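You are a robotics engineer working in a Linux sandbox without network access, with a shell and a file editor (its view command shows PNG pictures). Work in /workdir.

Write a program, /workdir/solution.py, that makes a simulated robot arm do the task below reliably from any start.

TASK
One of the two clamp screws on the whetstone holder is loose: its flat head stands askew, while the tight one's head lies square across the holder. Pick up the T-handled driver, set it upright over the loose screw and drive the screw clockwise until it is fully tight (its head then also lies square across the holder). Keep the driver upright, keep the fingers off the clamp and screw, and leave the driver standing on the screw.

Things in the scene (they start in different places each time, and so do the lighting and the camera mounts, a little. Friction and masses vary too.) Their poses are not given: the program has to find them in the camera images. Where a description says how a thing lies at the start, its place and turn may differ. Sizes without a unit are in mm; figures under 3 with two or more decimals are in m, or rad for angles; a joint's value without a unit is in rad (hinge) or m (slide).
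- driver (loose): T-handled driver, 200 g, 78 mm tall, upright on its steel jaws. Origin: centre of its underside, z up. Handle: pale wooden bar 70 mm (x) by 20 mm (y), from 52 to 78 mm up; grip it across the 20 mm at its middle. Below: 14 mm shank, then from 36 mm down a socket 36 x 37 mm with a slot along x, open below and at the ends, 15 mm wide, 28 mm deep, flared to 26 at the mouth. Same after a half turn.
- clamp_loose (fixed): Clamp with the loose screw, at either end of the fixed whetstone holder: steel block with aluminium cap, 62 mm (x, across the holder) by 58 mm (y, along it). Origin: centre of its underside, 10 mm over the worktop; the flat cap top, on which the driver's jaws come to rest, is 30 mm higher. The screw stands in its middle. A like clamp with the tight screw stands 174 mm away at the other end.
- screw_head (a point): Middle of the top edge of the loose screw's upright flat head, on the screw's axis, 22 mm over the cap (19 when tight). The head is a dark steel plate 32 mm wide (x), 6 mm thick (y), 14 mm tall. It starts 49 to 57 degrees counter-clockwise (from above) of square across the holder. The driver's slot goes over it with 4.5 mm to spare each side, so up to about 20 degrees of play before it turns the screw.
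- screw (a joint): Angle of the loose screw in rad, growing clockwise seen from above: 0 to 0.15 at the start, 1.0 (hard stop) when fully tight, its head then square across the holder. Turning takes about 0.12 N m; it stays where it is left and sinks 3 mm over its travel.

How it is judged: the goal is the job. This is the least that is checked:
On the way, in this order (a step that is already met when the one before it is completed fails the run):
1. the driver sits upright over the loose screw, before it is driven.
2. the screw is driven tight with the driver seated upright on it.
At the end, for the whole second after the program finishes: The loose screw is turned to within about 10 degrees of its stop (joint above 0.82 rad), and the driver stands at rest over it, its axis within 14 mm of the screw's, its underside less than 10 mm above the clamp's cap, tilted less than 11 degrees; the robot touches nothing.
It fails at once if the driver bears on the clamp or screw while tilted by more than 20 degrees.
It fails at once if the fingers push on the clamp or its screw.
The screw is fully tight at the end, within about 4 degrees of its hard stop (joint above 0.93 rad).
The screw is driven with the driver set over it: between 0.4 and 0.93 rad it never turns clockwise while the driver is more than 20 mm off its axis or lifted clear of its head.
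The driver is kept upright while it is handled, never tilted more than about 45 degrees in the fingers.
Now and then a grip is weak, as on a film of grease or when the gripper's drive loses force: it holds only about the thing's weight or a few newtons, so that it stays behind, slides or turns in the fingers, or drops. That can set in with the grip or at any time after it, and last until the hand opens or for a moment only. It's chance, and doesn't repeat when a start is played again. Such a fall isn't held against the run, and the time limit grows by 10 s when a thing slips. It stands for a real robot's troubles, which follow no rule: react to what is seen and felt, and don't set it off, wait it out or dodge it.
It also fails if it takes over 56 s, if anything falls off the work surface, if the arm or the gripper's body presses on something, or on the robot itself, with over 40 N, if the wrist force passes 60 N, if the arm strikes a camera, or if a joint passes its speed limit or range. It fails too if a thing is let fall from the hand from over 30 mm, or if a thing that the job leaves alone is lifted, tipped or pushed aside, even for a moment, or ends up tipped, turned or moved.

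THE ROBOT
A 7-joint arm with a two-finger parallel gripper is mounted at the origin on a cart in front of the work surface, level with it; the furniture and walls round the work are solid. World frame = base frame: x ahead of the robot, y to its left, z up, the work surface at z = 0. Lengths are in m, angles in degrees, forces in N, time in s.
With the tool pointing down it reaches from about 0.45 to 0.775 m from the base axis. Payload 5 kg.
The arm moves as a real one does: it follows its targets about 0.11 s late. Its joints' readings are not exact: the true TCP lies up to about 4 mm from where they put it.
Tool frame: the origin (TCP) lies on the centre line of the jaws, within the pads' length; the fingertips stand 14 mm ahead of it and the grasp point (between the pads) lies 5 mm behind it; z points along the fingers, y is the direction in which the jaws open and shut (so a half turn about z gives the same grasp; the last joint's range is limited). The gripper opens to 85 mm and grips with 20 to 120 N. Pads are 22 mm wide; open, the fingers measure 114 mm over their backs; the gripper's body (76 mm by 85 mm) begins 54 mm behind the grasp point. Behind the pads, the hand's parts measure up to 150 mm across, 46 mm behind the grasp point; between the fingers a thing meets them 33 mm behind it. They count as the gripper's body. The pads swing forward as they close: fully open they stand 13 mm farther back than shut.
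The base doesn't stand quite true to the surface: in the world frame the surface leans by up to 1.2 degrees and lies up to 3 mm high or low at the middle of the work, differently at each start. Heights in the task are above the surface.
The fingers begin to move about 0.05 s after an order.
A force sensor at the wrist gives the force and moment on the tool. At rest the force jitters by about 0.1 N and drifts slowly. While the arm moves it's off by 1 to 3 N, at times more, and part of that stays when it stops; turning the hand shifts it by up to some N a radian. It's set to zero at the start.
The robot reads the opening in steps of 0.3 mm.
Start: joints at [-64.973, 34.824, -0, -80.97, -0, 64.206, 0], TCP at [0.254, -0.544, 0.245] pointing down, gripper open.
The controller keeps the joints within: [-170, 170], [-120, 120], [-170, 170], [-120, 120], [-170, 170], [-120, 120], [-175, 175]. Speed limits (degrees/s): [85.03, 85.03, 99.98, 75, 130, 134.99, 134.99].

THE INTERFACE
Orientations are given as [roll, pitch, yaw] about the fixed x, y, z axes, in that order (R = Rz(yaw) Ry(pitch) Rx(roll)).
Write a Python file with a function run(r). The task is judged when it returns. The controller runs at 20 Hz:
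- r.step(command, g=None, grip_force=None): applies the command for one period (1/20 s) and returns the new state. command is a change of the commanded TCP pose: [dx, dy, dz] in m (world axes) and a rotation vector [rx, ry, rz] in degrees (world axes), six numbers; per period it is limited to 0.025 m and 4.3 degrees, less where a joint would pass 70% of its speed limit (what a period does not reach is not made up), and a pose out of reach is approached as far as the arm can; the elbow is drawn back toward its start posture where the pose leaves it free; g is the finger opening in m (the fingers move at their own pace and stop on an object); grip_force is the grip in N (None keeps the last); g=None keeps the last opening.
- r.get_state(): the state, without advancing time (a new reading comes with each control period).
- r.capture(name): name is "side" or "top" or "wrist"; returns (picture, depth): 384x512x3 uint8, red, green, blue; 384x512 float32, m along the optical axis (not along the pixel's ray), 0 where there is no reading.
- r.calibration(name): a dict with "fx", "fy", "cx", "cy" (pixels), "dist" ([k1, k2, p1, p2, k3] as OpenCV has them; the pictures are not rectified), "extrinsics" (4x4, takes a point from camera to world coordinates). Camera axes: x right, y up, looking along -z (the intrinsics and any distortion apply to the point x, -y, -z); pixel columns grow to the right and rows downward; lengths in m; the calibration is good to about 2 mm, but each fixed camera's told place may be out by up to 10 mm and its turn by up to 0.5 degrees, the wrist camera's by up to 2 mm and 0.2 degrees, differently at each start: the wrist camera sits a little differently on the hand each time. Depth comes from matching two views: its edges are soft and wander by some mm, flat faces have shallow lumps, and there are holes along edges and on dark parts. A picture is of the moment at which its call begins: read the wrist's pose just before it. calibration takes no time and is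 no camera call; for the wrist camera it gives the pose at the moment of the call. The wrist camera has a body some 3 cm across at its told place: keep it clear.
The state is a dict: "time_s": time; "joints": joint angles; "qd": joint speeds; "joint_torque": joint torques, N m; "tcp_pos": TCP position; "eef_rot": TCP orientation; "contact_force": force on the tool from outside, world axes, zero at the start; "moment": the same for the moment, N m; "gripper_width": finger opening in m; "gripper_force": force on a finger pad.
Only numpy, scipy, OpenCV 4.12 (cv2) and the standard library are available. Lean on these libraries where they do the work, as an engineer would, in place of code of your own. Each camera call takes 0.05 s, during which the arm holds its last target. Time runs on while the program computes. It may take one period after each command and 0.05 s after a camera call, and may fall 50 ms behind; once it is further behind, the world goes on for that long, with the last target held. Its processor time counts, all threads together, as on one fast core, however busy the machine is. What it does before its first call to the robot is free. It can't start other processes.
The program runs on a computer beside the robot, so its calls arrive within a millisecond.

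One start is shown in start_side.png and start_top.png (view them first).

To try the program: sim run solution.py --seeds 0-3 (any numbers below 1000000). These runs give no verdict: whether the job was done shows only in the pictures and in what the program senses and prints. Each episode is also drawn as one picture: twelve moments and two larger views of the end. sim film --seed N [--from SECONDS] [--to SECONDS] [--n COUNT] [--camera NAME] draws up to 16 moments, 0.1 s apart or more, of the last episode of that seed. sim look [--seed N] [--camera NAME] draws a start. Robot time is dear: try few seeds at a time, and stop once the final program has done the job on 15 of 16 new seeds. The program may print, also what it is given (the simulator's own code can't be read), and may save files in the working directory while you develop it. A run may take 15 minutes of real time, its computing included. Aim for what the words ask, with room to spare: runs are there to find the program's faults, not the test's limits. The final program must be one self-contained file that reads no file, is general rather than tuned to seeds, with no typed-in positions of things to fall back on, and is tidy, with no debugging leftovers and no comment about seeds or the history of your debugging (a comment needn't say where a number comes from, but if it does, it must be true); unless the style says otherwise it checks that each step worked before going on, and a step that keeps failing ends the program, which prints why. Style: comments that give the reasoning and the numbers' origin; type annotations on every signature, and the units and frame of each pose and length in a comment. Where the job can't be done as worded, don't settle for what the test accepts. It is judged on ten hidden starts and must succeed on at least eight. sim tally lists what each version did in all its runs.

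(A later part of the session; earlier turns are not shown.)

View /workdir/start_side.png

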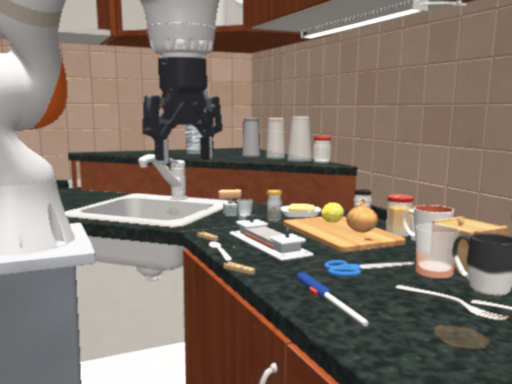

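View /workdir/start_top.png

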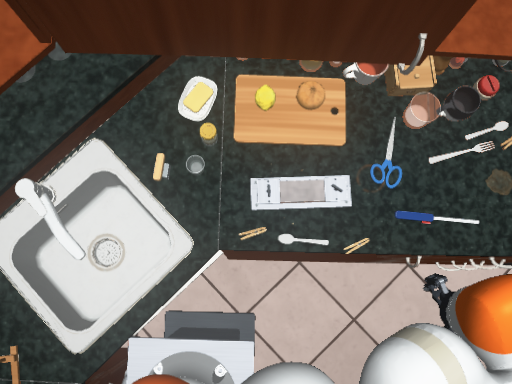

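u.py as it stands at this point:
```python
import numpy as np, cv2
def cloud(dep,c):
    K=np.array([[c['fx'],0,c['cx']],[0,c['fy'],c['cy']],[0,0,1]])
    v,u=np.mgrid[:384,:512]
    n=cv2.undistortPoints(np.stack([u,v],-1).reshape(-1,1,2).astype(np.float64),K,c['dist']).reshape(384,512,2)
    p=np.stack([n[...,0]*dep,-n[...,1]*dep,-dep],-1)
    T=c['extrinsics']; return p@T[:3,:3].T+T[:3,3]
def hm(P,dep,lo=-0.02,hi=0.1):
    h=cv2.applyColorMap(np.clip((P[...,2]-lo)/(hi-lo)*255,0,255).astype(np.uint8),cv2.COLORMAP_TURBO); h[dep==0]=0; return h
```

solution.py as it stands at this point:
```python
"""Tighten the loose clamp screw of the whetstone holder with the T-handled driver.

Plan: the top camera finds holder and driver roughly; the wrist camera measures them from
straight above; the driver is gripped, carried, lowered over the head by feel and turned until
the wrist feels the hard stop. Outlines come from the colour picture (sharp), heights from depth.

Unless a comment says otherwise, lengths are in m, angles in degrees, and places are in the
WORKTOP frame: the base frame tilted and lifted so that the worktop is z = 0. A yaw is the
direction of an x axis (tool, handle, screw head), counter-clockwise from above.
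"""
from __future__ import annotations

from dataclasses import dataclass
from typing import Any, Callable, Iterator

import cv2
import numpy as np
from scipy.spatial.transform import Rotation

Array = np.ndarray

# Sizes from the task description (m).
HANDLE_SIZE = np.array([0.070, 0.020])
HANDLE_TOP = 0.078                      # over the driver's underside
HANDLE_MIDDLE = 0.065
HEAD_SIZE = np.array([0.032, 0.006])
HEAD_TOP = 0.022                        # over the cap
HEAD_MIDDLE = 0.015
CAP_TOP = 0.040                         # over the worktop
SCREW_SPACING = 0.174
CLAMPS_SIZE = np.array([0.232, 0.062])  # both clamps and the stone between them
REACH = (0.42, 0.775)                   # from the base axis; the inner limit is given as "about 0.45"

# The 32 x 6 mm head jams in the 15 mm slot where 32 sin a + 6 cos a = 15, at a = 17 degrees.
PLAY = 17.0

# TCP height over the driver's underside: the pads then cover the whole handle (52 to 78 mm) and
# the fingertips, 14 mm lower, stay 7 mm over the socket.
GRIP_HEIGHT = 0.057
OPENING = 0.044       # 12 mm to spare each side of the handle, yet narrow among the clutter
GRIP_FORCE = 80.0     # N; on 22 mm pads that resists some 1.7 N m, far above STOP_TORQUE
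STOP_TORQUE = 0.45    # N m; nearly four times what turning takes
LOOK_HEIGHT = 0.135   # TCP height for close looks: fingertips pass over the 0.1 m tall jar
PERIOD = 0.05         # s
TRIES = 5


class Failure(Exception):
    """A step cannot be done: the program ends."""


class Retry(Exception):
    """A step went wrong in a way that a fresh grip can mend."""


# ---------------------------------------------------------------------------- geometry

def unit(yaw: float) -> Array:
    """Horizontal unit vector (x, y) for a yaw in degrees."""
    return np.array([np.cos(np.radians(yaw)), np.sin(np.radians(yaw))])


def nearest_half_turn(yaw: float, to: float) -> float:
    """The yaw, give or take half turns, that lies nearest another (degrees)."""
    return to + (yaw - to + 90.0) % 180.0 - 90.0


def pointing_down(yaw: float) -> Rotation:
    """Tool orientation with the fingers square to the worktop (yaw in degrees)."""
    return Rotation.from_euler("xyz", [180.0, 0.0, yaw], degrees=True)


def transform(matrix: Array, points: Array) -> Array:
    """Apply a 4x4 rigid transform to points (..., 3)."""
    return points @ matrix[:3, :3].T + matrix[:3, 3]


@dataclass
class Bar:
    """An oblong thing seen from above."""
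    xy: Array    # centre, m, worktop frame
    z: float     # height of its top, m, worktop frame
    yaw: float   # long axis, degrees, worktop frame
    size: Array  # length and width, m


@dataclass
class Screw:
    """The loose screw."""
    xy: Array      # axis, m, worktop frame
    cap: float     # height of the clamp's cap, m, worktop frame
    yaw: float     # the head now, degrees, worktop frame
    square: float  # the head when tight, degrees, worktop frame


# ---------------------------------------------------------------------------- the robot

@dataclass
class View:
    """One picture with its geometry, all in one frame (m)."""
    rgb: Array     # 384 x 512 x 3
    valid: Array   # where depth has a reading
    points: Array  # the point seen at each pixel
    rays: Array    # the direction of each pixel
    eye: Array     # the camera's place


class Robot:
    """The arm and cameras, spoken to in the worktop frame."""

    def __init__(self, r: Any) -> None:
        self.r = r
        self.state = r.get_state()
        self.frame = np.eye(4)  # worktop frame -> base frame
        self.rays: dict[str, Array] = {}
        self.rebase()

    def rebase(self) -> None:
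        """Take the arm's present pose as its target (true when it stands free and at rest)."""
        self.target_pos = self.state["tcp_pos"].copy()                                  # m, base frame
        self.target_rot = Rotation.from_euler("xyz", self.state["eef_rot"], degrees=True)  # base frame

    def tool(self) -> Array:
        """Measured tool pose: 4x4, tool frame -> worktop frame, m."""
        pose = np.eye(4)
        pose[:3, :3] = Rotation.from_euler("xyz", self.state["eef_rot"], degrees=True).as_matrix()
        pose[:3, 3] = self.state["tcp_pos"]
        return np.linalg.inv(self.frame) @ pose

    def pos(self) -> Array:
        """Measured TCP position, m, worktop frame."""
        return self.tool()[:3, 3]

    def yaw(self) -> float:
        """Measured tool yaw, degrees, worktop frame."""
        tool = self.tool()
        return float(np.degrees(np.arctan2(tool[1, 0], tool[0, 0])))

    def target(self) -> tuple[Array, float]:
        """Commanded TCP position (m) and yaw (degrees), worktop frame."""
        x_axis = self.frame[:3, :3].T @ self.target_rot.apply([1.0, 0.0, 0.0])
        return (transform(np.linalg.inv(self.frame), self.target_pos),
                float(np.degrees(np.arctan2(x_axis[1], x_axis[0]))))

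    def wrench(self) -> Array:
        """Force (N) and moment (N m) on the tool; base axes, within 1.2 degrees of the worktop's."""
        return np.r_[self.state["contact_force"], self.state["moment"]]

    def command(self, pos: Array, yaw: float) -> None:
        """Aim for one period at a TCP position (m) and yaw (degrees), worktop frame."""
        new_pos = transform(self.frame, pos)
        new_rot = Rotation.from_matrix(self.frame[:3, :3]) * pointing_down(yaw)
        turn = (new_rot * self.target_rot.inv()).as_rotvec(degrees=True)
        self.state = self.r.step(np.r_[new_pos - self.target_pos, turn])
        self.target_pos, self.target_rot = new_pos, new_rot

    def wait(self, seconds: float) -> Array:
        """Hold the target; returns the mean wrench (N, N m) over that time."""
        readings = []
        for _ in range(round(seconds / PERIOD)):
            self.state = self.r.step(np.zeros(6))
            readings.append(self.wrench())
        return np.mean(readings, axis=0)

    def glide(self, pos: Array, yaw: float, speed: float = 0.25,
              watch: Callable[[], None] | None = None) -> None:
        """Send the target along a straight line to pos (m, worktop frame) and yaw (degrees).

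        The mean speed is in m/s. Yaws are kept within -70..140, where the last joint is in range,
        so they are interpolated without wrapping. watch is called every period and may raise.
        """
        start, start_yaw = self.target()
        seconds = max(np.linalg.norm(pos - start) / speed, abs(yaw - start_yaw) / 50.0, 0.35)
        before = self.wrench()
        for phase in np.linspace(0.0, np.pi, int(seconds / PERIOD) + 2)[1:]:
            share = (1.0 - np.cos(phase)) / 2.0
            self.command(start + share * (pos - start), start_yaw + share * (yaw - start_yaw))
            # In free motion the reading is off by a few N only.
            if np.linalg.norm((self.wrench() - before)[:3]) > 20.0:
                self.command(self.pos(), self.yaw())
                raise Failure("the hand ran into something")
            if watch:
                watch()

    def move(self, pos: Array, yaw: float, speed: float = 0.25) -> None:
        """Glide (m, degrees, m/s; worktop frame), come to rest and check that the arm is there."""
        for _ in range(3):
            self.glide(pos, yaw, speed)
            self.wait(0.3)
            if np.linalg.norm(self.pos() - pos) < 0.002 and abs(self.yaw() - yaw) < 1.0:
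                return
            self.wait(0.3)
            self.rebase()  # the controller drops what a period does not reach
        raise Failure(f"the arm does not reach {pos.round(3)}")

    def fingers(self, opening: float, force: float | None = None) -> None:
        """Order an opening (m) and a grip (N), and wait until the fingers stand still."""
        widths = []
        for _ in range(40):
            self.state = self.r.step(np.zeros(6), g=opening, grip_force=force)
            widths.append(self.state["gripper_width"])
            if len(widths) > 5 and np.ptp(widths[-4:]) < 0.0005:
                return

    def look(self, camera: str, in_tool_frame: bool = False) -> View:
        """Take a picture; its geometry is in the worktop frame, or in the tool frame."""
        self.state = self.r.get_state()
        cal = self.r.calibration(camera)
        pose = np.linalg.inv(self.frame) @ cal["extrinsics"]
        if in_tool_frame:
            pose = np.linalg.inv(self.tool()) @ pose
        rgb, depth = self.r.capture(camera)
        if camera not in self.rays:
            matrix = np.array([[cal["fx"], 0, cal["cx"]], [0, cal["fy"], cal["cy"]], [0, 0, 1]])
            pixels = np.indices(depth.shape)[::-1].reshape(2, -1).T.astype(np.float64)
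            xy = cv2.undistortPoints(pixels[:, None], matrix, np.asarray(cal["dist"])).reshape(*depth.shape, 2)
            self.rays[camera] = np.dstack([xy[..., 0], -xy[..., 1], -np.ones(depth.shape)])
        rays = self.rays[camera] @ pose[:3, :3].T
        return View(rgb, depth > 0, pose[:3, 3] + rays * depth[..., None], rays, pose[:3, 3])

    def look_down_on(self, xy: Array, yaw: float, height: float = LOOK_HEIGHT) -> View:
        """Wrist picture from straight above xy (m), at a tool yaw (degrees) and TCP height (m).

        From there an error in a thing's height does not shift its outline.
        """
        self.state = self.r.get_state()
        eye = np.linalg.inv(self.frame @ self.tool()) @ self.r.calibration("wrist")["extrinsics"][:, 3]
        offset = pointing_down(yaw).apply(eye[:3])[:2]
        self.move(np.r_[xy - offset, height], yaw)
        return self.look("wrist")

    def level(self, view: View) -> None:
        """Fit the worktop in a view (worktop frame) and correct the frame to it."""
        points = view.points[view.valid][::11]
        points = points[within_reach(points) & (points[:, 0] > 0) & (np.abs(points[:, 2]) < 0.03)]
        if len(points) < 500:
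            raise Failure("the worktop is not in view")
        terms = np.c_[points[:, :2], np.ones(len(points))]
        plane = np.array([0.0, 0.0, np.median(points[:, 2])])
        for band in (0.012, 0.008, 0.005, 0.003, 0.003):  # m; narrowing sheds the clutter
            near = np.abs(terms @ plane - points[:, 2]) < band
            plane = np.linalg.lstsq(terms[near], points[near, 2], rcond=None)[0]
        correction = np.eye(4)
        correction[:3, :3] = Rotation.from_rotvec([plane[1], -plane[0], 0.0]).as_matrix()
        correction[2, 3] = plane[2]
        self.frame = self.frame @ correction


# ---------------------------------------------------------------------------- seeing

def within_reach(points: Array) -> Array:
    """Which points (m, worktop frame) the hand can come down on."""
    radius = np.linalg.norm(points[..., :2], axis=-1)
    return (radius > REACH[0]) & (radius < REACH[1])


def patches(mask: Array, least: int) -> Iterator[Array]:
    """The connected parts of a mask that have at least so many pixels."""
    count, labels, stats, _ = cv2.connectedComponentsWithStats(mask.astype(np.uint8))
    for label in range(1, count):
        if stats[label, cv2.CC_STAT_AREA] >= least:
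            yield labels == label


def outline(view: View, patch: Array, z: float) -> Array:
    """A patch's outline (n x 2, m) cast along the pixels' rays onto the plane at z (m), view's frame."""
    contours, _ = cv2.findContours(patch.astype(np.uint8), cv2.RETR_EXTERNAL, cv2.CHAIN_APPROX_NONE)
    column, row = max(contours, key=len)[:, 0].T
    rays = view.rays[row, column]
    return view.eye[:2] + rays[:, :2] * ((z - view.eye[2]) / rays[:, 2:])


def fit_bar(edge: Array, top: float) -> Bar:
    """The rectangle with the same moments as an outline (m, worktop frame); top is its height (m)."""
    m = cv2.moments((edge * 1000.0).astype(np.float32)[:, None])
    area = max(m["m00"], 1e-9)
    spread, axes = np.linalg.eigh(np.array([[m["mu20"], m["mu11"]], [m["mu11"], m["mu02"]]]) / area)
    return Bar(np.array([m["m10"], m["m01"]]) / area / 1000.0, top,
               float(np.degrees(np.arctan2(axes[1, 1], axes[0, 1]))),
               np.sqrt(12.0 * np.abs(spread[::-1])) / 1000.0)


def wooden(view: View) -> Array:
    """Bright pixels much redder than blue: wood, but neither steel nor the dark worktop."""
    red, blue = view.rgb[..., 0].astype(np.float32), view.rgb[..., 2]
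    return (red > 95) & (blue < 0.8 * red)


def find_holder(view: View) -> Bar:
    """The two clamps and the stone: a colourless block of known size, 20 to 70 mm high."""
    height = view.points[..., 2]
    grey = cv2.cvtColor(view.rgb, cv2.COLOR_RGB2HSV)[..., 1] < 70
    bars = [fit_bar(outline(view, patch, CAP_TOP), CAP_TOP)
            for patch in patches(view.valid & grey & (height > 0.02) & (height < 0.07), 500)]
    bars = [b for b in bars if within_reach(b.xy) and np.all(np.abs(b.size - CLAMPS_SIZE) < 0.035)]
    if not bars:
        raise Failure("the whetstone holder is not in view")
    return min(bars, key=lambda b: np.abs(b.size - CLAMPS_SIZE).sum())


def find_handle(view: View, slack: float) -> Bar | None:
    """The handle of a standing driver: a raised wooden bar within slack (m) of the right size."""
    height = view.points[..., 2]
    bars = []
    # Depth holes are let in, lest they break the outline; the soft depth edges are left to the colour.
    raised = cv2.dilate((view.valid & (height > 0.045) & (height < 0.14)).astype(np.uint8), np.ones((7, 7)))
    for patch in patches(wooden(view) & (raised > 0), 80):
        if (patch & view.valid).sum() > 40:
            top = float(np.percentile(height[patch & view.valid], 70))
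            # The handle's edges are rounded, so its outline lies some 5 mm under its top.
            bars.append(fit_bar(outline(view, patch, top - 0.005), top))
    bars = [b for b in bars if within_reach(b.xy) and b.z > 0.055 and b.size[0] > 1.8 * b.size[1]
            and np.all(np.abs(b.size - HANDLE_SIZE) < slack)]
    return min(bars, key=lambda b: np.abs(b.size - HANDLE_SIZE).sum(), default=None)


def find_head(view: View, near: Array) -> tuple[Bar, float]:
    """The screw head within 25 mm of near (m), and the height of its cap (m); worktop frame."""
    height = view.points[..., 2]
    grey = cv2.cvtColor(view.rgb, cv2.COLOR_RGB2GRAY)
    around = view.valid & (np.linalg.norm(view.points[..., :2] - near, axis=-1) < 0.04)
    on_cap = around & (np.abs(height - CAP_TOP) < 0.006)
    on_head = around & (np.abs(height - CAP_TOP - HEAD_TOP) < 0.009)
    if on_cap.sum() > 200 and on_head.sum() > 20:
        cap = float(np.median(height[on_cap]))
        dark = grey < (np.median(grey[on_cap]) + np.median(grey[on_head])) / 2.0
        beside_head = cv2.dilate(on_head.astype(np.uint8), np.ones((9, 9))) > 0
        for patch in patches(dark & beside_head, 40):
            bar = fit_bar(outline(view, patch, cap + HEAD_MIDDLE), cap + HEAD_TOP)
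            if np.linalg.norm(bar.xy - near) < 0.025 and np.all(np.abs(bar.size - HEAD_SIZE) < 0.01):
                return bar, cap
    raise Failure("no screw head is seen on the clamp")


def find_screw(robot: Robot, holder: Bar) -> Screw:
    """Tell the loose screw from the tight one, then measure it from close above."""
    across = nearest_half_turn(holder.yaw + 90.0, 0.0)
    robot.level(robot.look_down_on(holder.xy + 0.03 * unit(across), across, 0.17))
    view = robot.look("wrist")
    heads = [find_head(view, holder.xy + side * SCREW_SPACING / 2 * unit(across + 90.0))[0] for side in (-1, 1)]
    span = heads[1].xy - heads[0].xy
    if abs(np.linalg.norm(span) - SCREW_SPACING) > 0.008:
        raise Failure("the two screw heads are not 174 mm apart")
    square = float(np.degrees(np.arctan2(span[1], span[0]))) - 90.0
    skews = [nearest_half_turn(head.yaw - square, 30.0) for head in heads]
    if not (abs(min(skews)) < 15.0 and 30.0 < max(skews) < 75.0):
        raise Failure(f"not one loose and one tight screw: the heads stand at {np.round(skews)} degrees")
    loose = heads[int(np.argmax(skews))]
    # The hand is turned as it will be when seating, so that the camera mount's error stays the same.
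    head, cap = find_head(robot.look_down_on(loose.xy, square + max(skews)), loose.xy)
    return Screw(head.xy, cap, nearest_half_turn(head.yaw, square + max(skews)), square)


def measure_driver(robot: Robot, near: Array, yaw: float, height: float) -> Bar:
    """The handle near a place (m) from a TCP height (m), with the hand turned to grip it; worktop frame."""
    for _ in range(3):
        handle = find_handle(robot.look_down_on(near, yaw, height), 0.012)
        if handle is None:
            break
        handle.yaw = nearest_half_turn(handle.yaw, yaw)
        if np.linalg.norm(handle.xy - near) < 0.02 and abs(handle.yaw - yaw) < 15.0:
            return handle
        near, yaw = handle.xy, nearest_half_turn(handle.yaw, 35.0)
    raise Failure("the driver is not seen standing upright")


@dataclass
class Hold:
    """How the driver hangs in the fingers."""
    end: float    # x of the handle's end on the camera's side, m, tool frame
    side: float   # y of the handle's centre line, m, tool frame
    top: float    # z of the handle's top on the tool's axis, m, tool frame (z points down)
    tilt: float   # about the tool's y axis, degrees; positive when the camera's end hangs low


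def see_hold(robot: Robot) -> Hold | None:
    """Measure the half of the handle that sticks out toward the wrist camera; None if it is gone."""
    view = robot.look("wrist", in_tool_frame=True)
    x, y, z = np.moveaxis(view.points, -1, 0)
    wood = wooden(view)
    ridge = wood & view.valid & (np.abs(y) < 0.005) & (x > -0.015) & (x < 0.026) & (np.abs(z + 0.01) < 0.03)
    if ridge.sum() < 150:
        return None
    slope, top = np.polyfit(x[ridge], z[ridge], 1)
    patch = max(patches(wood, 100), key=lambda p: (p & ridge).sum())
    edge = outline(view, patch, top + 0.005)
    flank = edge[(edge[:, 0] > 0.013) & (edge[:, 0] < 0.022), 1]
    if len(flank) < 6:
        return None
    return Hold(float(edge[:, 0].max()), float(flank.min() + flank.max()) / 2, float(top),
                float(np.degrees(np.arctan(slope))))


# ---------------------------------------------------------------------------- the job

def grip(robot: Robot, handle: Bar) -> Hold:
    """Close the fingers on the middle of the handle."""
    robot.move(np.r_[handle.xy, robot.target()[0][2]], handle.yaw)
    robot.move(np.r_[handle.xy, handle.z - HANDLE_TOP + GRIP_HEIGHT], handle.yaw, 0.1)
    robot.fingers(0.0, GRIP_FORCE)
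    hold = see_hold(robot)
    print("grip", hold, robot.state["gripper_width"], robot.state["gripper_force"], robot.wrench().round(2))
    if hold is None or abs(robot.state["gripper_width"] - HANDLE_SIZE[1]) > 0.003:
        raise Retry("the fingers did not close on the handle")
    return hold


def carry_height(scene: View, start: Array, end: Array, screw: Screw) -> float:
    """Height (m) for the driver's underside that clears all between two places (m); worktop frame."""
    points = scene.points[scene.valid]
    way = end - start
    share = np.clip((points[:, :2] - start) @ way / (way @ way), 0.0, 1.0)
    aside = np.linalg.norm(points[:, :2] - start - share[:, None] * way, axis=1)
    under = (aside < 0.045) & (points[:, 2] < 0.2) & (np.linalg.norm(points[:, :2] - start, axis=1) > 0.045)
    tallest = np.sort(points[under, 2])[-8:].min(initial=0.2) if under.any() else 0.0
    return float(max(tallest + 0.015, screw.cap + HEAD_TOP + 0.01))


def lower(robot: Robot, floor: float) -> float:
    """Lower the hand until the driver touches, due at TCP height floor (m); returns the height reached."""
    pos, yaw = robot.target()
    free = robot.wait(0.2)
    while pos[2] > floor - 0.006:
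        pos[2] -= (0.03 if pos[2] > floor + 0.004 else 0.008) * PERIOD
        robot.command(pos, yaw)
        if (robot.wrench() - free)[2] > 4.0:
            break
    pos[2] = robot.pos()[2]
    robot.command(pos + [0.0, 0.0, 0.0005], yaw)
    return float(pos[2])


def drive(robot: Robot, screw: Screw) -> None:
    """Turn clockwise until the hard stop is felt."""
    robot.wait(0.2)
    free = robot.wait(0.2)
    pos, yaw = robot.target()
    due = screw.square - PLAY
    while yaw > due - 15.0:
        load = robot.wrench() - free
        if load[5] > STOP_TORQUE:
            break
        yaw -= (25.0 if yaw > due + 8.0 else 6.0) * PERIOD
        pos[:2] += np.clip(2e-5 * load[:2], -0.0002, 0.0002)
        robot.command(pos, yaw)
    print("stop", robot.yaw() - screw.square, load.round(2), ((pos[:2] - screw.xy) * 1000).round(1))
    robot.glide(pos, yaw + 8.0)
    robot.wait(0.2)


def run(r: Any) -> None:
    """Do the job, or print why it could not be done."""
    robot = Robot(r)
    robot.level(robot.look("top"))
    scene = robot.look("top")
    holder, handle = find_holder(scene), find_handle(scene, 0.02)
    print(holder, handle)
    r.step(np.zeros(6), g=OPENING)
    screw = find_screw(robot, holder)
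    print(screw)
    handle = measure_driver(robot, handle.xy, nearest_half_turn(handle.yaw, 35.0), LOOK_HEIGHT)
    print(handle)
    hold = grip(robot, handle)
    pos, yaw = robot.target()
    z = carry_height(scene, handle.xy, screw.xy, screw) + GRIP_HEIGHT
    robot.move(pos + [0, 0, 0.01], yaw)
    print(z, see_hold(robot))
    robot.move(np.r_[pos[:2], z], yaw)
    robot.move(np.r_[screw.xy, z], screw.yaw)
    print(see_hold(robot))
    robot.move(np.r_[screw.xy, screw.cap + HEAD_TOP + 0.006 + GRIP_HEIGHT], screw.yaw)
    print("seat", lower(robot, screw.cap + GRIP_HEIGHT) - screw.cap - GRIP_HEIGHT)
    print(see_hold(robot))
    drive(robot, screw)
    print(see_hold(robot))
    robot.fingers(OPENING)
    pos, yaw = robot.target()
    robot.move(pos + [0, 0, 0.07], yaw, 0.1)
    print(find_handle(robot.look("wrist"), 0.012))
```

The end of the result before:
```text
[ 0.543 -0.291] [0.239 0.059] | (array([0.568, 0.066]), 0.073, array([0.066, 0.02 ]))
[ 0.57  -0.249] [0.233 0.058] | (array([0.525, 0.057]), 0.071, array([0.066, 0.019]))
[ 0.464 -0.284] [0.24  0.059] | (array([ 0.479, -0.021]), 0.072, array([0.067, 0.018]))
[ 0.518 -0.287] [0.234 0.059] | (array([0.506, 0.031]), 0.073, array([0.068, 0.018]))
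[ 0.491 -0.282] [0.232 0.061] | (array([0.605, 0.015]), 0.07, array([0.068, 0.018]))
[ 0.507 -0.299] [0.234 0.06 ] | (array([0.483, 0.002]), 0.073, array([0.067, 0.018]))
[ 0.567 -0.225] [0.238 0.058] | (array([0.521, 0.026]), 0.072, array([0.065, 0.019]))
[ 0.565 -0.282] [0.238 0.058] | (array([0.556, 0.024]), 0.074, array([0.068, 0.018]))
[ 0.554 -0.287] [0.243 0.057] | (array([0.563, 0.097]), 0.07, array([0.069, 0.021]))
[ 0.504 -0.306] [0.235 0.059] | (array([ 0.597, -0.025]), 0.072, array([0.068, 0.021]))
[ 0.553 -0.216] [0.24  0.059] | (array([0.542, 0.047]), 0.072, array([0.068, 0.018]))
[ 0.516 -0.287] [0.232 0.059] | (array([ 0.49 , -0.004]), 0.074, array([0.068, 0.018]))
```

```bash
cd /workdir; python3 - <<'E'
s=open('solution.py').read()
s=s.replace("""        offset = pointing_down(yaw).apply(eye[:3])[:2]
        self.move(np.r_[xy - offset, height], yaw)
""","""        stand = xy - pointing_down(yaw).apply(eye[:3])[:2]
        radius = np.linalg.norm(stand)
        self.move(np.r_[stand * np.clip(radius, *REACH) / radius, height], yaw)
""").replace('REACH = (0.42, 0.775)                   # from the base axis; the inner limit is given as "about 0.45"','REACH = (0.45, 0.775)                   # from the base axis')
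s=s.replace('''"""Which points (m, worktop frame) the hand can come down on."""''','''"""Which points (m, worktop frame) are in reach, allowing 20 mm for the top camera's error."""''')
s=s.replace("(radius > REACH[0]) & (radius < REACH[1])","(radius > REACH[0] - 0.02) & (radius < REACH[1] + 0.02)")
open('solution.py','w').write(s)
E
cat solution.py wrap.txt > dev.py; sim run dev.py --seeds 2-4
```

```text
seed 2: ran (22.95 s)
  peaks (forces smoothed over 0.04 s; joint_speed as a share of its limit): {'wrist_N': 18.96, 'joint_speed': 0.7}
  printed:
    Bar(xy=array([ 0.54353355, -0.29253494]), z=0.04, yaw=81.93479623805119, size=array([0.23491481, 0.06065166])) Bar(xy=array([0.56830914, 0.06536609]), z=0.07371751314723551, yaw=137.6244412323998, size=array([0.06604515, 0.02039647]))
    Screw(xy=array([ 0.55013429, -0.21200938]), cap=0.04014633554773363, yaw=46.34123979756879, square=-9.384805357057942)
    Bar(xy=array([0.5607903 , 0.06068833]), z=0.08001375689721732, yaw=-42.701637579232084, size=array([0.067587  , 0.01882471]))
    grip Hold(end=0.040332526290528144, side=-1.7528621673730885e-05, top=-0.02099937039507532, tilt=0.3833894268541094) 0.018942 78.30568671226501 [-0.47  0.08  5.15  0.07  0.04 -0.  ]
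    0.16221167343950066 Hold(end=0.04029588030077671, side=-7.00032087762488e-06, top=-0.02089781463066084, tilt=0.25094281245757244)
    Hold(end=0.04034195142362312, side=-8.999729581359549e-05, top=-0.020913763458557787, tilt=0.42495027180991046)
    seat 0.0005148654130812877
    Hold(end=0.04031144218625257, side=-8.776103378556506e-05, top=-0.020957693026042633, tilt=0.2410051513231556)
    stop -20.060550735869313 [ 0.25 -0.09 -1.3   0.12  0.08  0.48] [0.4 0.3]
    Hold(end=0.04027826530021958, side=-1.0907694649939237e-05, top=-0.020852017973644336, tilt=0.32075073923675074)
    Bar(xy=array([ 0.55130663, -0.21212468]), z=0.11839747589897663, yaw=158.00568897793332, size=array([0.07108619, 0.0189272 ]))
    log 6194 t 21.6
seed 3: ran (20.6 s)
  peaks (forces smoothed over 0.04 s; joint_speed as a share of its limit): {'wrist_N': 19.29, 'joint_speed': 0.45}
  printed:
    Bar(xy=array([ 0.56919018, -0.24700338]), z=0.04, yaw=91.72450989031313, size=array([0.23283163, 0.05531673])) Bar(xy=array([0.52499531, 0.05694305]), z=0.07283521430839404, yaw=109.74090663966479, size=array([0.06513796, 0.01894718]))
    Screw(xy=array([ 0.56953126, -0.15248435]), cap=0.0398792775381904, yaw=54.65446250198028, square=1.8752712928346398)
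    Bar(xy=array([0.52574514, 0.06398298]), z=0.0779244133784416, yaw=110.75748692559631, size=array([0.06736641, 0.01892362]))
    grip Hold(end=0.040139257616968155, side=-0.00016332982160475757, top=-0.021607261461997457, tilt=0.4840190876597896) 0.018942 77.86430597305298 [-1.4  -0.74  5.36 -0.06  0.26  0.  ]
    0.1288792775381904 Hold(end=0.040571865291320654, side=-0.00017118457226927408, top=-0.021549383733233566, tilt=0.26423400311579354)
    Hold(end=0.04014415142199622, side=-0.00035118693932167325, top=-0.021594006325954554, tilt=0.4471712622163642)
    seat 6.287584534363927e-05
    Hold(end=0.04010754610058609, side=-0.000388914783803331, top=-0.021617047408505126, tilt=0.6473266332167312)
    stop -20.215344437317263 [ 0.32 -0.24 -1.63 -0.23  0.06  0.51] [ 1.1 -1.3]
    Hold(end=0.04011113422476555, side=-9.656024039238816e-05, top=-0.02154946454969528, tilt=0.4456068729691)
    Bar(xy=array([ 0.57143997, -0.15397512]), z=0.11823191164132055, yaw=169.64802172151772, size=array([0.07088008, 0.01883641]))
    log 6171 t 19.25
seed 4: ran (21.5 s)
  peaks (forces smoothed over 0.04 s; joint_speed as a share of its limit): {'wrist_N': 9.64, 'joint_speed': 0.64}
  printed:
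    Bar(xy=array([ 0.5184167 , -0.28520583]), z=0.04, yaw=79.13897413323512, size=array([0.23936901, 0.05833974])) Bar(xy=array([0.50619633, 0.03128689]), z=0.07352654213223757, yaw=69.0372892047847, size=array([0.06750339, 0.01836579]))
    Screw(xy=array([ 0.51141017, -0.37923244]), cap=0.03938168869093475, yaw=43.541886192126896, square=-9.615325740923481)
    Bar(xy=array([0.51029654, 0.02388433]), z=0.07760207861110802, yaw=69.64557663182319, size=array([0.06741731, 0.01891593]))
    grip Hold(end=0.0404811385235244, side=-0.00045078217083123224, top=-0.02133086936538882, tilt=0.9749903577348655) 0.019229 77.90221810340881 [2.07 0.49 4.58 0.06 0.1  0.03]
    0.12838168869093475 Hold(end=0.04039609209613896, side=-0.0004437822818400541, top=-0.0211650603449466, tilt=0.5509769350132263)
    Hold(end=0.04045412908714401, side=-0.0002165285443399981, top=-0.021207191213417475, tilt=0.6227423922696472)
    seat -5.202001217358837e-05
    Hold(end=0.040470525368481496, side=-0.00021983146945021067, top=-0.021401006902180875, tilt=1.3628845335949449)
    stop -20.13628857088118 [-0.53 -0.25 -1.45  0.1  -0.16  0.5 ] [ 0.1 -1.6]
    Hold(end=0.04042566603234488, side=-0.0003778165600077871, top=-0.021252109853979635, tilt=0.904565371982001)
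    Bar(xy=array([ 0.51250723, -0.38125992]), z=0.11741712192794052, yaw=157.75947979968032, size=array([0.07055942, 0.01881201]))
    log 6206 t 20.15
seed 2 drawn, picture: /workdir/pics/film_18_2.png
seed 3 drawn, picture: /workdir/pics/film_18_3.png
seed 4 drawn, picture: /workdir/pics/film_18_4.png
3 run
```

View /workdir/pics/film_18_2.png

```bash
cd /workdir; cat > pl.py <<'E'
import pickle,sys,numpy as np,cv2
from u import *
L,C=pickle.load(open(f'logs/{sys.argv[1]}.pk','rb'))
a,b=float(sys.argv[2]),float(sys.argv[3]);k=int(sys.argv[4]) if len(sys.argv)>4 else 1
np.set_printoptions(suppress=True,linewidth=200)
for s in [s for s in L if a<=s['time_s']<=b][::k]: print(f"{s['time_s']:.2f}",(s['tcp_pos']*1e3).round(1),f"{s['eef_rot'][2]:.1f}",s['contact_force'].round(1),s['moment'].round(2),f"{s['gripper_width']*1e3:.1f} {s['gripper_force']:.1f}")
c=[x for x in C if a<=x[4]['time_s']<=b]
c=[c[i] for i in np.unique(np.linspace(0,len(c)-1,12).astype(int))] if c else []
o=[]
for x in c:
    im=x[1][...,::-1].copy();cv2.putText(im,'%.2f'%x[4]['time_s'],(5,20),0,.7,(0,255,255),2);o.append(im)
while len(o)%3: o.append(o[0]*0)
if o: cv2.imwrite('m.png',np.vstack([np.hstack(o[i:i+3]) for i in range(0,len(o),3)]))
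E
python3 pl.py 6194 8 22 2
```

View /workdir/m.png

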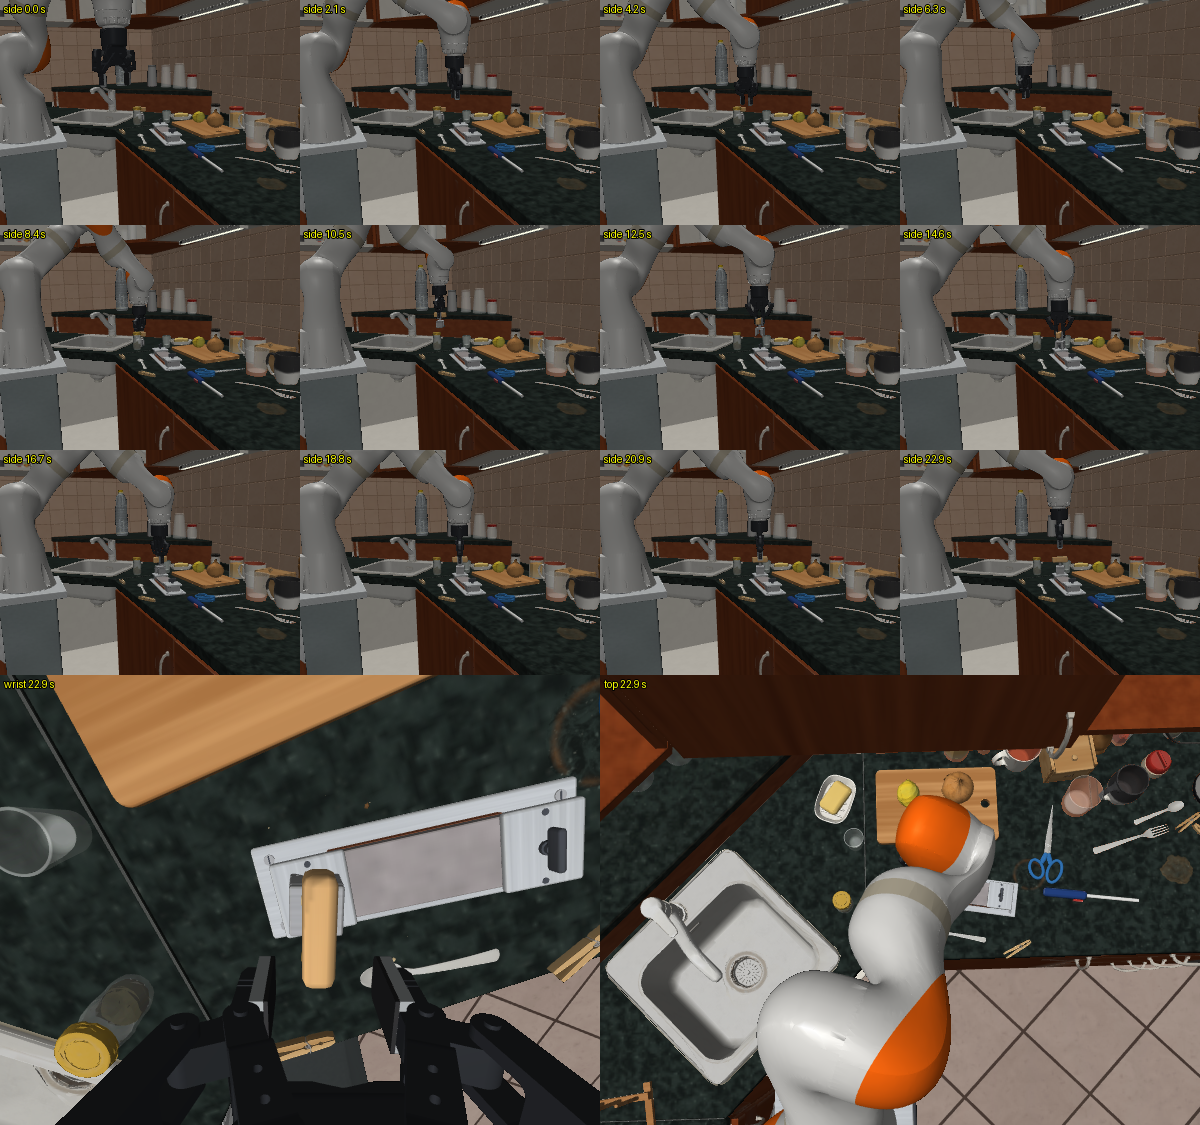

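```text
8.00 [560.5  60.3  67.8] -42.7 [-0.   0.2 -0.5] [-0.02  0.01 -0.  ] 43.9 0.0
8.10 [560.4  60.4  62.4] -42.7 [ 0.4  0.1 -0.2] [-0.01  0.   -0.  ] 43.9 0.0
8.20 [560.5  60.4  61.1] -42.7 [0.1 0.1 0.1] [-0.01 -0.   -0.01] 43.9 0.0
8.30 [560.6  60.4  61. ] -42.7 [0.  0.2 0.1] [-0.01 -0.01 -0.  ] 43.9 0.0
8.40 [560.6  60.3  61. ] -42.7 [0.1 0.2 0.1] [-0.01 -0.   -0.  ] 43.9 0.0
8.50 [560.6  60.3  61. ] -42.7 [ 0.1  0.2 -0.1] [-0.01  0.    0.  ] 30.7 0.0
8.60 [560.8  60.4  61.2] -42.7 [-0.2 -0.2  7. ] [ 0.06  0.   -0.  ] 18.9 78.5
8.70 [560.7  60.4  61.1] -42.7 [-0.4  0.   5.2] [0.06 0.03 0.01] 18.9 78.3
8.85 [560.7  60.3  61.1] -42.7 [-0.2  0.2  3.8] [ 0.08 -0.01 -0.  ] 18.9 78.2
8.95 [560.5  60.3  61.9] -42.7 [-0.2  0.2 -3.1] [-0.01  0.01 -0.01] 18.9 78.0
9.05 [560.4  60.3  65.1] -42.7 [ 0.  -0.1 -2.3] [-0.01  0.   -0.  ] 18.9 78.0
9.15 [560.5  60.3  68.9] -42.7 [ 0.4 -0.3 -1.9] [-0.01  0.01 -0.  ] 18.9 78.0
9.25 [560.6  60.2  70.6] -42.7 [ 0.2  0.2 -2. ] [-0.01 -0.01 -0.  ] 18.9 78.0
9.35 [560.5  60.2  70.9] -42.7 [ 0.2  0.2 -2.3] [-0. -0. -0.] 18.9 78.0
9.45 [560.4  60.2  70.9] -42.7 [ 0.   0.2 -2.5] [-0.  0. -0.] 18.9 78.0
9.60 [560.3  60.3  72.4] -42.7 [ 0.4 -0.5 -6.7] [-0.01 -0.    0.  ] 18.9 78.0
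9.70 [560.   60.   87.8] -42.7 [ 1.1 -0.9 -6.2] [-0.01  0.01 -0.  ] 18.9 78.1
9.80 [560.2  59.9 118.7] -42.7 [ 0.6 -0.8 -2.4] [-0.   -0.01 -0.  ] 18.9 78.1
9.90 [560.6  59.6 148.9] -42.7 [ 0.2 -0.4  2.7] [-0.   -0.01 -0.  ] 18.9 78.1
10.00 [560.6  59.6 162.2] -42.7 [-0.2  0.3  0.9] [-0.01 -0.    0.  ] 18.9 78.1
10.10 [560.2  59.5 163.9] -42.7 [ 0.1  0.2 -2.1] [-0.01  0.01  0.  ] 18.9 78.1
10.20 [560.1  59.4 164.1] -42.7 [ 0.   0.1 -2.2] [-0.01  0.01  0.  ] 18.9 78.1
10.30 [560.   59.2 164.1] -42.6 [ 0.3  0.7 -2.5] [ 0.04  0.   -0.01] 18.9 78.1
10.40 [559.9  56.8 164.1] -41.8 [-0.3  1.2 -2.4] [ 0.06 -0.   -0.  ] 18.9 78.1
10.50 [559.7  50.6 164. ] -39.7 [-0.1  1.3 -1.9] [ 0.06  0.   -0.  ] 18.9 78.0
10.60 [559.3  40.5 163.9] -36.4 [ 0.1  1.4 -2.4] [ 0.06  0.   -0.01] 18.9 78.1
10.70 [558.8  26.8 163.8] -32.0 [ 0.6  2.7 -2.3] [ 0.04 -0.   -0.  ] 18.9 78.0
10.80 [558.2   9.9 163.6] -26.5 [-0.3  0.7 -2. ] [0.03 0.   0.  ] 18.9 78.0
10.90 [557.4  -9.5 163.4] -20.1 [-0.2  0.8 -0.7] [0.02 0.   0.  ] 18.9 78.0
11.00 [556.6 -31.  163.2] -13.1 [ 0.   0.8 -2.4] [ 0.01  0.   -0.  ] 18.9 78.0
11.10 [555.7 -53.9 163.1] -5.7 [-1.8  0.8 -2.1] [-0.  0.  0.] 18.9 78.0
11.20 [554.8 -77.5 162.8] 2.0 [ 0.2  1.  -1.3] [-0.02  0.01 -0.  ] 18.9 78.0
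11.30 [ 553.9 -101.   162.6] 9.7 [-1.   0.7 -1.8] [-0.03  0.    0.01] 18.9 78.0
11.40 [ 553.  -123.9  162.5] 17.2 [-0.3 -0.6 -1.4] [-0.05  0.    0.  ] 18.9 78.0
11.50 [ 552.2 -145.3  162.2] 24.1 [-0.8  0.8 -2.8] [-0.06 -0.    0.  ] 18.9 78.0
11.60 [ 551.3 -164.7  162.1] 30.4 [-0.5 -0.1 -2.5] [-0.07  0.01  0.  ] 18.9 78.0
11.70 [ 550.6 -181.4  161.9] 35.9 [-0.4  0.8 -2.5] [-0.07  0.01  0.  ] 18.9 78.0
11.80 [ 550.1 -194.8  161.8] 40.3 [-1.2 -0.1 -1.6] [-0.08  0.    0.01] 18.9 78.0
11.90 [ 549.7 -204.8  161.7] 43.5 [-0.7 -0.2 -1.6] [-0.09  0.01  0.  ] 18.9 78.0
12.00 [ 549.4 -210.8  161.6] 45.4 [-0.5 -0.3 -1.8] [-0.09  0.    0.01] 18.9 78.0
12.10 [ 549.4 -212.9  161.6] 46.2 [-0.4  0.5 -2.4] [-0.05 -0.    0.  ] 18.9 78.0
12.20 [ 549.4 -213.2  161.6] 46.3 [-0.5  0.9 -2.3] [-0.02  0.   -0.  ] 18.9 78.0
12.30 [ 549.4 -213.3  161.6] 46.3 [-0.4  1.  -2.3] [-0.01  0.   -0.  ] 18.9 78.0
12.45 [ 549.5 -213.3  160.9] 46.3 [-0.4  0.8 -0.2] [-0.02  0.01  0.01] 18.9 78.0
12.55 [ 549.7 -213.3  153.1] 46.3 [-0.1  0.2 -0.7] [-0.02 -0.   -0.01] 18.9 78.0
12.65 [ 549.6 -213.1  138.8] 46.3 [-0.3  0.6 -2.5] [-0.01 -0.01 -0.  ] 18.9 78.0
12.75 [ 549.4 -212.9  127.7] 46.3 [ 0.1  1.1 -4.2] [-0.01  0.01  0.  ] 18.9 78.0
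12.85 [ 549.4 -212.8  124.8] 46.3 [-0.6  1.2 -2.4] [-0.02 -0.    0.  ] 18.9 78.0
12.95 [ 549.5 -212.9  124.6] 46.3 [-0.4  0.7 -2.3] [-0.02 -0.01  0.  ] 18.9 78.0
13.05 [ 549.5 -212.9  124.5] 46.3 [-0.5  0.9 -2.2] [-0.01 -0.   -0.  ] 18.9 78.0
13.15 [ 549.6 -212.9  124.5] 46.3 [-0.5  0.9 -2.2] [-0.02 -0.   -0.  ] 18.9 78.0
13.25 [ 549.5 -212.9  124.5] 46.3 [-0.7  1.  -1.4] [-0.02  0.    0.  ] 18.9 78.0
13.35 [ 549.6 -212.9  122.8] 46.3 [-0.4  0.9 -2.4] [-0.02 -0.    0.01] 18.9 78.0
13.45 [ 549.6 -212.9  120. ] 46.3 [-0.7  0.8 -2.2] [-0.02  0.    0.  ] 18.9 78.0
13.55 [ 549.6 -212.8  117. ] 46.3 [-0.7  1.  -2.3] [-0.02 -0.    0.01] 18.9 78.0
13.65 [ 549.6 -212.8  114. ] 46.3 [-0.3  0.7 -1.9] [-0.01  0.01  0.  ] 18.9 78.0
13.75 [ 549.6 -212.8  111. ] 46.3 [-0.4  0.7 -2.5] [-0.01 -0.    0.  ] 18.9 78.0
13.85 [ 549.6 -212.8  108. ] 46.3 [-0.3  0.5 -2.5] [-0.02 -0.    0.  ] 18.9 78.0
13.95 [ 549.6 -212.7  105. ] 46.3 [-0.5  1.  -2.2] [-0.01 -0.    0.  ] 18.9 78.0
14.05 [ 549.6 -212.7  102. ] 46.3 [-0.4  0.9 -2.5] [-0.01 -0.    0.01] 18.9 78.0
14.15 [ 549.6 -212.7  100.3] 46.3 [-0.3  0.9 -2.3] [-0.01  0.    0.  ] 18.9 78.0
14.25 [ 549.6 -212.6   99.3] 46.3 [-0.4  1.  -2.3] [-0.02  0.01  0.  ] 18.9 78.0
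14.35 [ 549.7 -212.7   98.5] 46.3 [-0.5  0.8 -2.3] [-0.02 -0.    0.01] 18.9 78.0
14.45 [ 549.7 -212.7   97.8] 46.3 [-0.4  0.9 -2.1] [-0.01 -0.01  0.  ] 18.9 78.0
14.55 [ 549.8 -212.7   97.2] 46.3 [-3.6  1.5 15.5] [0.28 0.65 0.02] 18.9 80.7
14.70 [ 549.7 -212.7   97.4] 46.3 [-0.4  1.  -2. ] [-0.01 -0.    0.  ] 18.9 78.1
14.80 [ 549.7 -212.7   97.6] 46.3 [-0.5  0.9 -2.2] [-0.02  0.    0.01] 18.9 78.1
14.90 [ 549.7 -212.7   97.6] 46.3 [-0.4  1.  -2.2] [-0.02  0.    0.  ] 18.9 78.1
15.00 [ 549.7 -212.6   97.6] 46.3 [-0.4  1.  -2.2] [-0.02 -0.    0.01] 18.9 78.1
15.10 [ 549.7 -212.6   97.6] 46.3 [-0.7  1.1 -2.2] [-0.02 -0.    0.  ] 18.9 78.1
15.20 [ 549.7 -212.7   97.6] 44.8 [-0.2  1.5 -2.3] [-0.02  0.    0.01] 18.9 78.1
15.30 [ 549.6 -212.7   97.6] 42.5 [-0.6  1.  -2. ] [-0.02 -0.    0.  ] 18.9 78.1
15.40 [ 549.7 -212.6   97.6] 40.0 [-0.5  0.8 -1.9] [-0.02  0.    0.  ] 18.9 78.1
15.50 [ 549.7 -212.6   97.5] 37.5 [-0.6  1.1 -2.1] [-0.02 -0.    0.  ] 18.9 78.1
15.60 [ 549.7 -212.7   97.6] 35.0 [-0.7  0.6 -2. ] [-0.02  0.   -0.01] 18.9 78.1
15.70 [ 549.6 -212.7   97.6] 32.5 [-0.2  1.  -1.8] [-0.01  0.   -0.  ] 18.9 78.1
15.80 [ 549.7 -212.7   97.6] 30.0 [ 0.4  0.6 -1.7] [-0.21 -0.17  0.01] 18.9 78.1
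15.90 [ 549.7 -212.8   97.6] 27.5 [ 0.8  0.5 -3.2] [-0.23 -0.16  0.12] 18.9 78.1
16.00 [ 549.7 -212.7   97.6] 25.0 [ 0.1 -0.1 -3.9] [-0.16 -0.13  0.13] 18.9 78.1
16.10 [ 549.8 -212.7   97.5] 22.5 [-0.4  1.  -3.6] [-0.07 -0.05  0.13] 18.9 78.1
16.20 [ 549.8 -212.7   97.5] 20.0 [-0.1  0.6 -3.9] [ 0.01 -0.01  0.13] 18.9 78.1
16.30 [ 549.7 -212.7   97.5] 17.5 [ 0.1  1.4 -3.3] [0.08 0.01 0.13] 18.9 78.1
16.40 [ 549.7 -212.6   97.5] 15.0 [ 0.   1.1 -3.8] [0.11 0.04 0.13] 18.9 78.1
16.50 [ 549.7 -212.7   97.5] 12.5 [-0.2  1.1 -3.7] [0.15 0.08 0.14] 18.9 78.1
16.60 [ 549.7 -212.7   97.5] 10.0 [-0.5  1.2 -3.5] [0.18 0.09 0.14] 18.9 78.1
16.70 [ 549.7 -212.6   97.5] 7.5 [-0.9  1.7 -3.3] [0.23 0.09 0.13] 18.9 78.2
16.80 [ 549.7 -212.6   97.5] 5.0 [-0.8  1.5 -3.5] [0.25 0.07 0.13] 18.9 78.2
16.90 [ 549.8 -212.5   97.5] 2.5 [-0.6  1.5 -2.1] [0.27 0.04 0.14] 18.9 78.2
17.00 [ 549.8 -212.5   97.5] 0.0 [ 0.2  1.4 -3.4] [0.3  0.04 0.13] 18.9 78.2
17.10 [ 549.8 -212.5   97.5] -2.5 [ 0.   2.7 -3.1] [0.3  0.05 0.14] 18.9 78.2
17.20 [ 549.7 -212.4   97.5] -5.0 [-0.6  1.7 -3.1] [0.28 0.06 0.14] 18.9 78.2
17.30 [ 549.8 -212.4   97.6] -7.5 [-0.1  1.7 -2.8] [0.26 0.03 0.14] 18.9 78.2
17.40 [ 549.8 -212.4   97.5] -10.0 [-0.1  1.7 -2.8] [0.24 0.02 0.13] 18.9 78.2
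17.50 [ 549.8 -212.4   97.5] -12.5 [ 0.1  1.2 -3.2] [0.22 0.01 0.14] 18.9 78.2
17.60 [ 549.8 -212.3   97.5] -15.0 [ 0.4  1.3 -2.3] [0.22 0.02 0.14] 18.9 78.2
17.70 [ 549.9 -212.3   97.6] -17.4 [-0.   1.1 -2.9] [0.21 0.03 0.13] 18.9 78.2
17.80 [ 549.9 -212.3   97.5] -18.8 [-0.4  0.6 -2.4] [0.08 0.08 0.12] 18.9 78.2
17.90 [ 549.9 -212.4   97.6] -19.5 [-0.2  1.  -2.9] [ 0.16 -0.01  0.13] 18.9 78.2
18.00 [ 549.9 -212.4   97.6] -20.2 [ 0.  1. -3.] [ 0.16 -0.01  0.13] 18.9 78.2
18.10 [ 549.9 -212.4   97.6] -20.8 [ 0.1  1.3 -3.1] [ 0.16 -0.    0.13] 18.9 78.2
18.20 [ 549.9 -212.3   97.5] -21.4 [ 0.   1.  -2.9] [0.16 0.02 0.13] 18.9 78.2
18.30 [ 549.9 -212.3   97.5] -22.0 [-0.1  1.3 -2.7] [0.16 0.04 0.12] 18.9 78.2
18.40 [ 549.9 -212.3   97.5] -22.6 [-0.1  1.1 -3.1] [0.14 0.05 0.12] 18.9 78.2
18.50 [ 550.  -212.3   97.6] -23.2 [-0.2  1.4 -3.1] [0.14 0.06 0.12] 18.9 78.2
18.60 [ 549.9 -212.3   97.5] -23.8 [-0.3  1.  -3.3] [0.13 0.07 0.12] 18.9 78.2
18.70 [ 550.  -212.3   97.6] -24.4 [-0.2  0.7 -3. ] [0.11 0.07 0.13] 18.9 78.2
18.80 [ 550.  -212.3   97.5] -25.0 [-0.   1.1 -3. ] [0.12 0.06 0.12] 18.9 78.2
18.90 [ 550.  -212.3   97.6] -25.6 [-0.2  1.  -3.2] [0.13 0.08 0.13] 18.9 78.2
19.00 [ 550.  -212.2   97.5] -26.2 [-0.3  1.1 -3.6] [0.12 0.09 0.12] 18.9 78.2
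19.10 [ 550.  -212.3   97.5] -26.8 [-0.3  0.8 -3.2] [0.12 0.09 0.12] 18.9 78.2
19.20 [ 550.  -212.3   97.5] -27.4 [-0.5  0.8 -3.4] [0.12 0.08 0.13] 18.9 78.2
19.30 [ 550.  -212.3   97.5] -28.0 [-0.1  0.9 -3.4] [0.12 0.06 0.22] 18.9 78.2
19.40 [ 550.  -212.3   97.5] -28.6 [-0.1  0.9 -3.6] [0.1  0.03 0.33] 18.9 78.2
19.50 [ 550.  -212.3   97.5] -29.2 [ 0.1  0.8 -3.7] [0.09 0.03 0.44] 18.9 78.2
19.60 [ 550.1 -212.3   97.5] -29.7 [-0.3  0.6 -3.4] [0.06 0.06 0.53] 18.9 78.3
19.70 [ 550.1 -212.3   97.5] -29.2 [-0.4  0.5 -3.6] [0.04 0.07 0.34] 18.9 78.2
19.80 [ 550.1 -212.3   97.5] -26.7 [ 0.2  0.3 -1.9] [ 0.   -0.01  0.  ] 18.9 78.3
19.90 [ 550.1 -212.4   97.6] -23.7 [-0.6  0.7 -2.3] [-0.01  0.    0.01] 18.9 78.3
20.00 [ 550.1 -212.4   97.6] -22.3 [-0.   0.2 -2.3] [-0.01  0.01 -0.  ] 18.9 78.3
20.10 [ 550.1 -212.3   97.6] -22.1 [ 0.1  0.4 -2.5] [-0.01 -0.   -0.01] 18.9 78.3
20.25 [ 550.2 -212.4   97.6] -22.1 [0.1 0.4 0. ] [-0.01  0.01  0.  ] 25.0 0.0
20.35 [ 550.2 -212.4   97.6] -22.1 [-0.   0.4  0. ] [-0.01  0.01 -0.  ] 39.9 0.0
20.45 [ 550.2 -212.4   97.7] -22.1 [-0.   0.4 -0.1] [-0.01  0.   -0.  ] 43.9 0.0
20.55 [ 550.2 -212.4   97.7] -22.1 [ 0.   0.4 -0.2] [-0.01  0.   -0.  ] 43.9 0.0
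20.65 [ 550.1 -212.4   98. ] -22.1 [ 0.   0.7 -0.9] [-0.01  0.    0.  ] 43.9 0.0
20.75 [ 550.1 -212.4  101.5] -22.1 [ 0.2  1.  -1. ] [-0.02  0.   -0.  ] 43.9 0.0
20.85 [ 550.  -212.5  110.1] -22.1 [-0.1  0.2 -1. ] [-0.01  0.01 -0.  ] 43.9 0.0
20.95 [ 550.  -212.6  122.4] -22.1 [ 0.4 -0.1 -0.2] [-0.01  0.   -0.01] 43.9 0.0
21.05 [ 550.  -212.8  136.6] -22.1 [0.  0.9 1. ] [-0.01  0.   -0.  ] 43.9 0.0
21.15 [ 550.  -212.9  150.1] -22.1 [-0.7  0.1  0.7] [-0.01  0.   -0.  ] 43.9 0.0
21.25 [ 550.  -213.   160.6] -22.1 [-0.5  0.9  0.9] [-0.01  0.   -0.01] 43.9 0.0
21.35 [ 550.  -213.1  166.3] -22.1 [-0.1  0.6  1.1] [-0.01  0.   -0.  ] 43.9 0.0
21.45 [ 549.9 -213.1  167.6] -22.1 [-0.1  0.3  0.1] [-0.01  0.    0.  ] 43.9 0.0
21.55 [ 549.9 -213.   167.6] -22.1 [ 0.1  0.4 -0.1] [-0.01 -0.   -0.  ] 43.9 0.0
```

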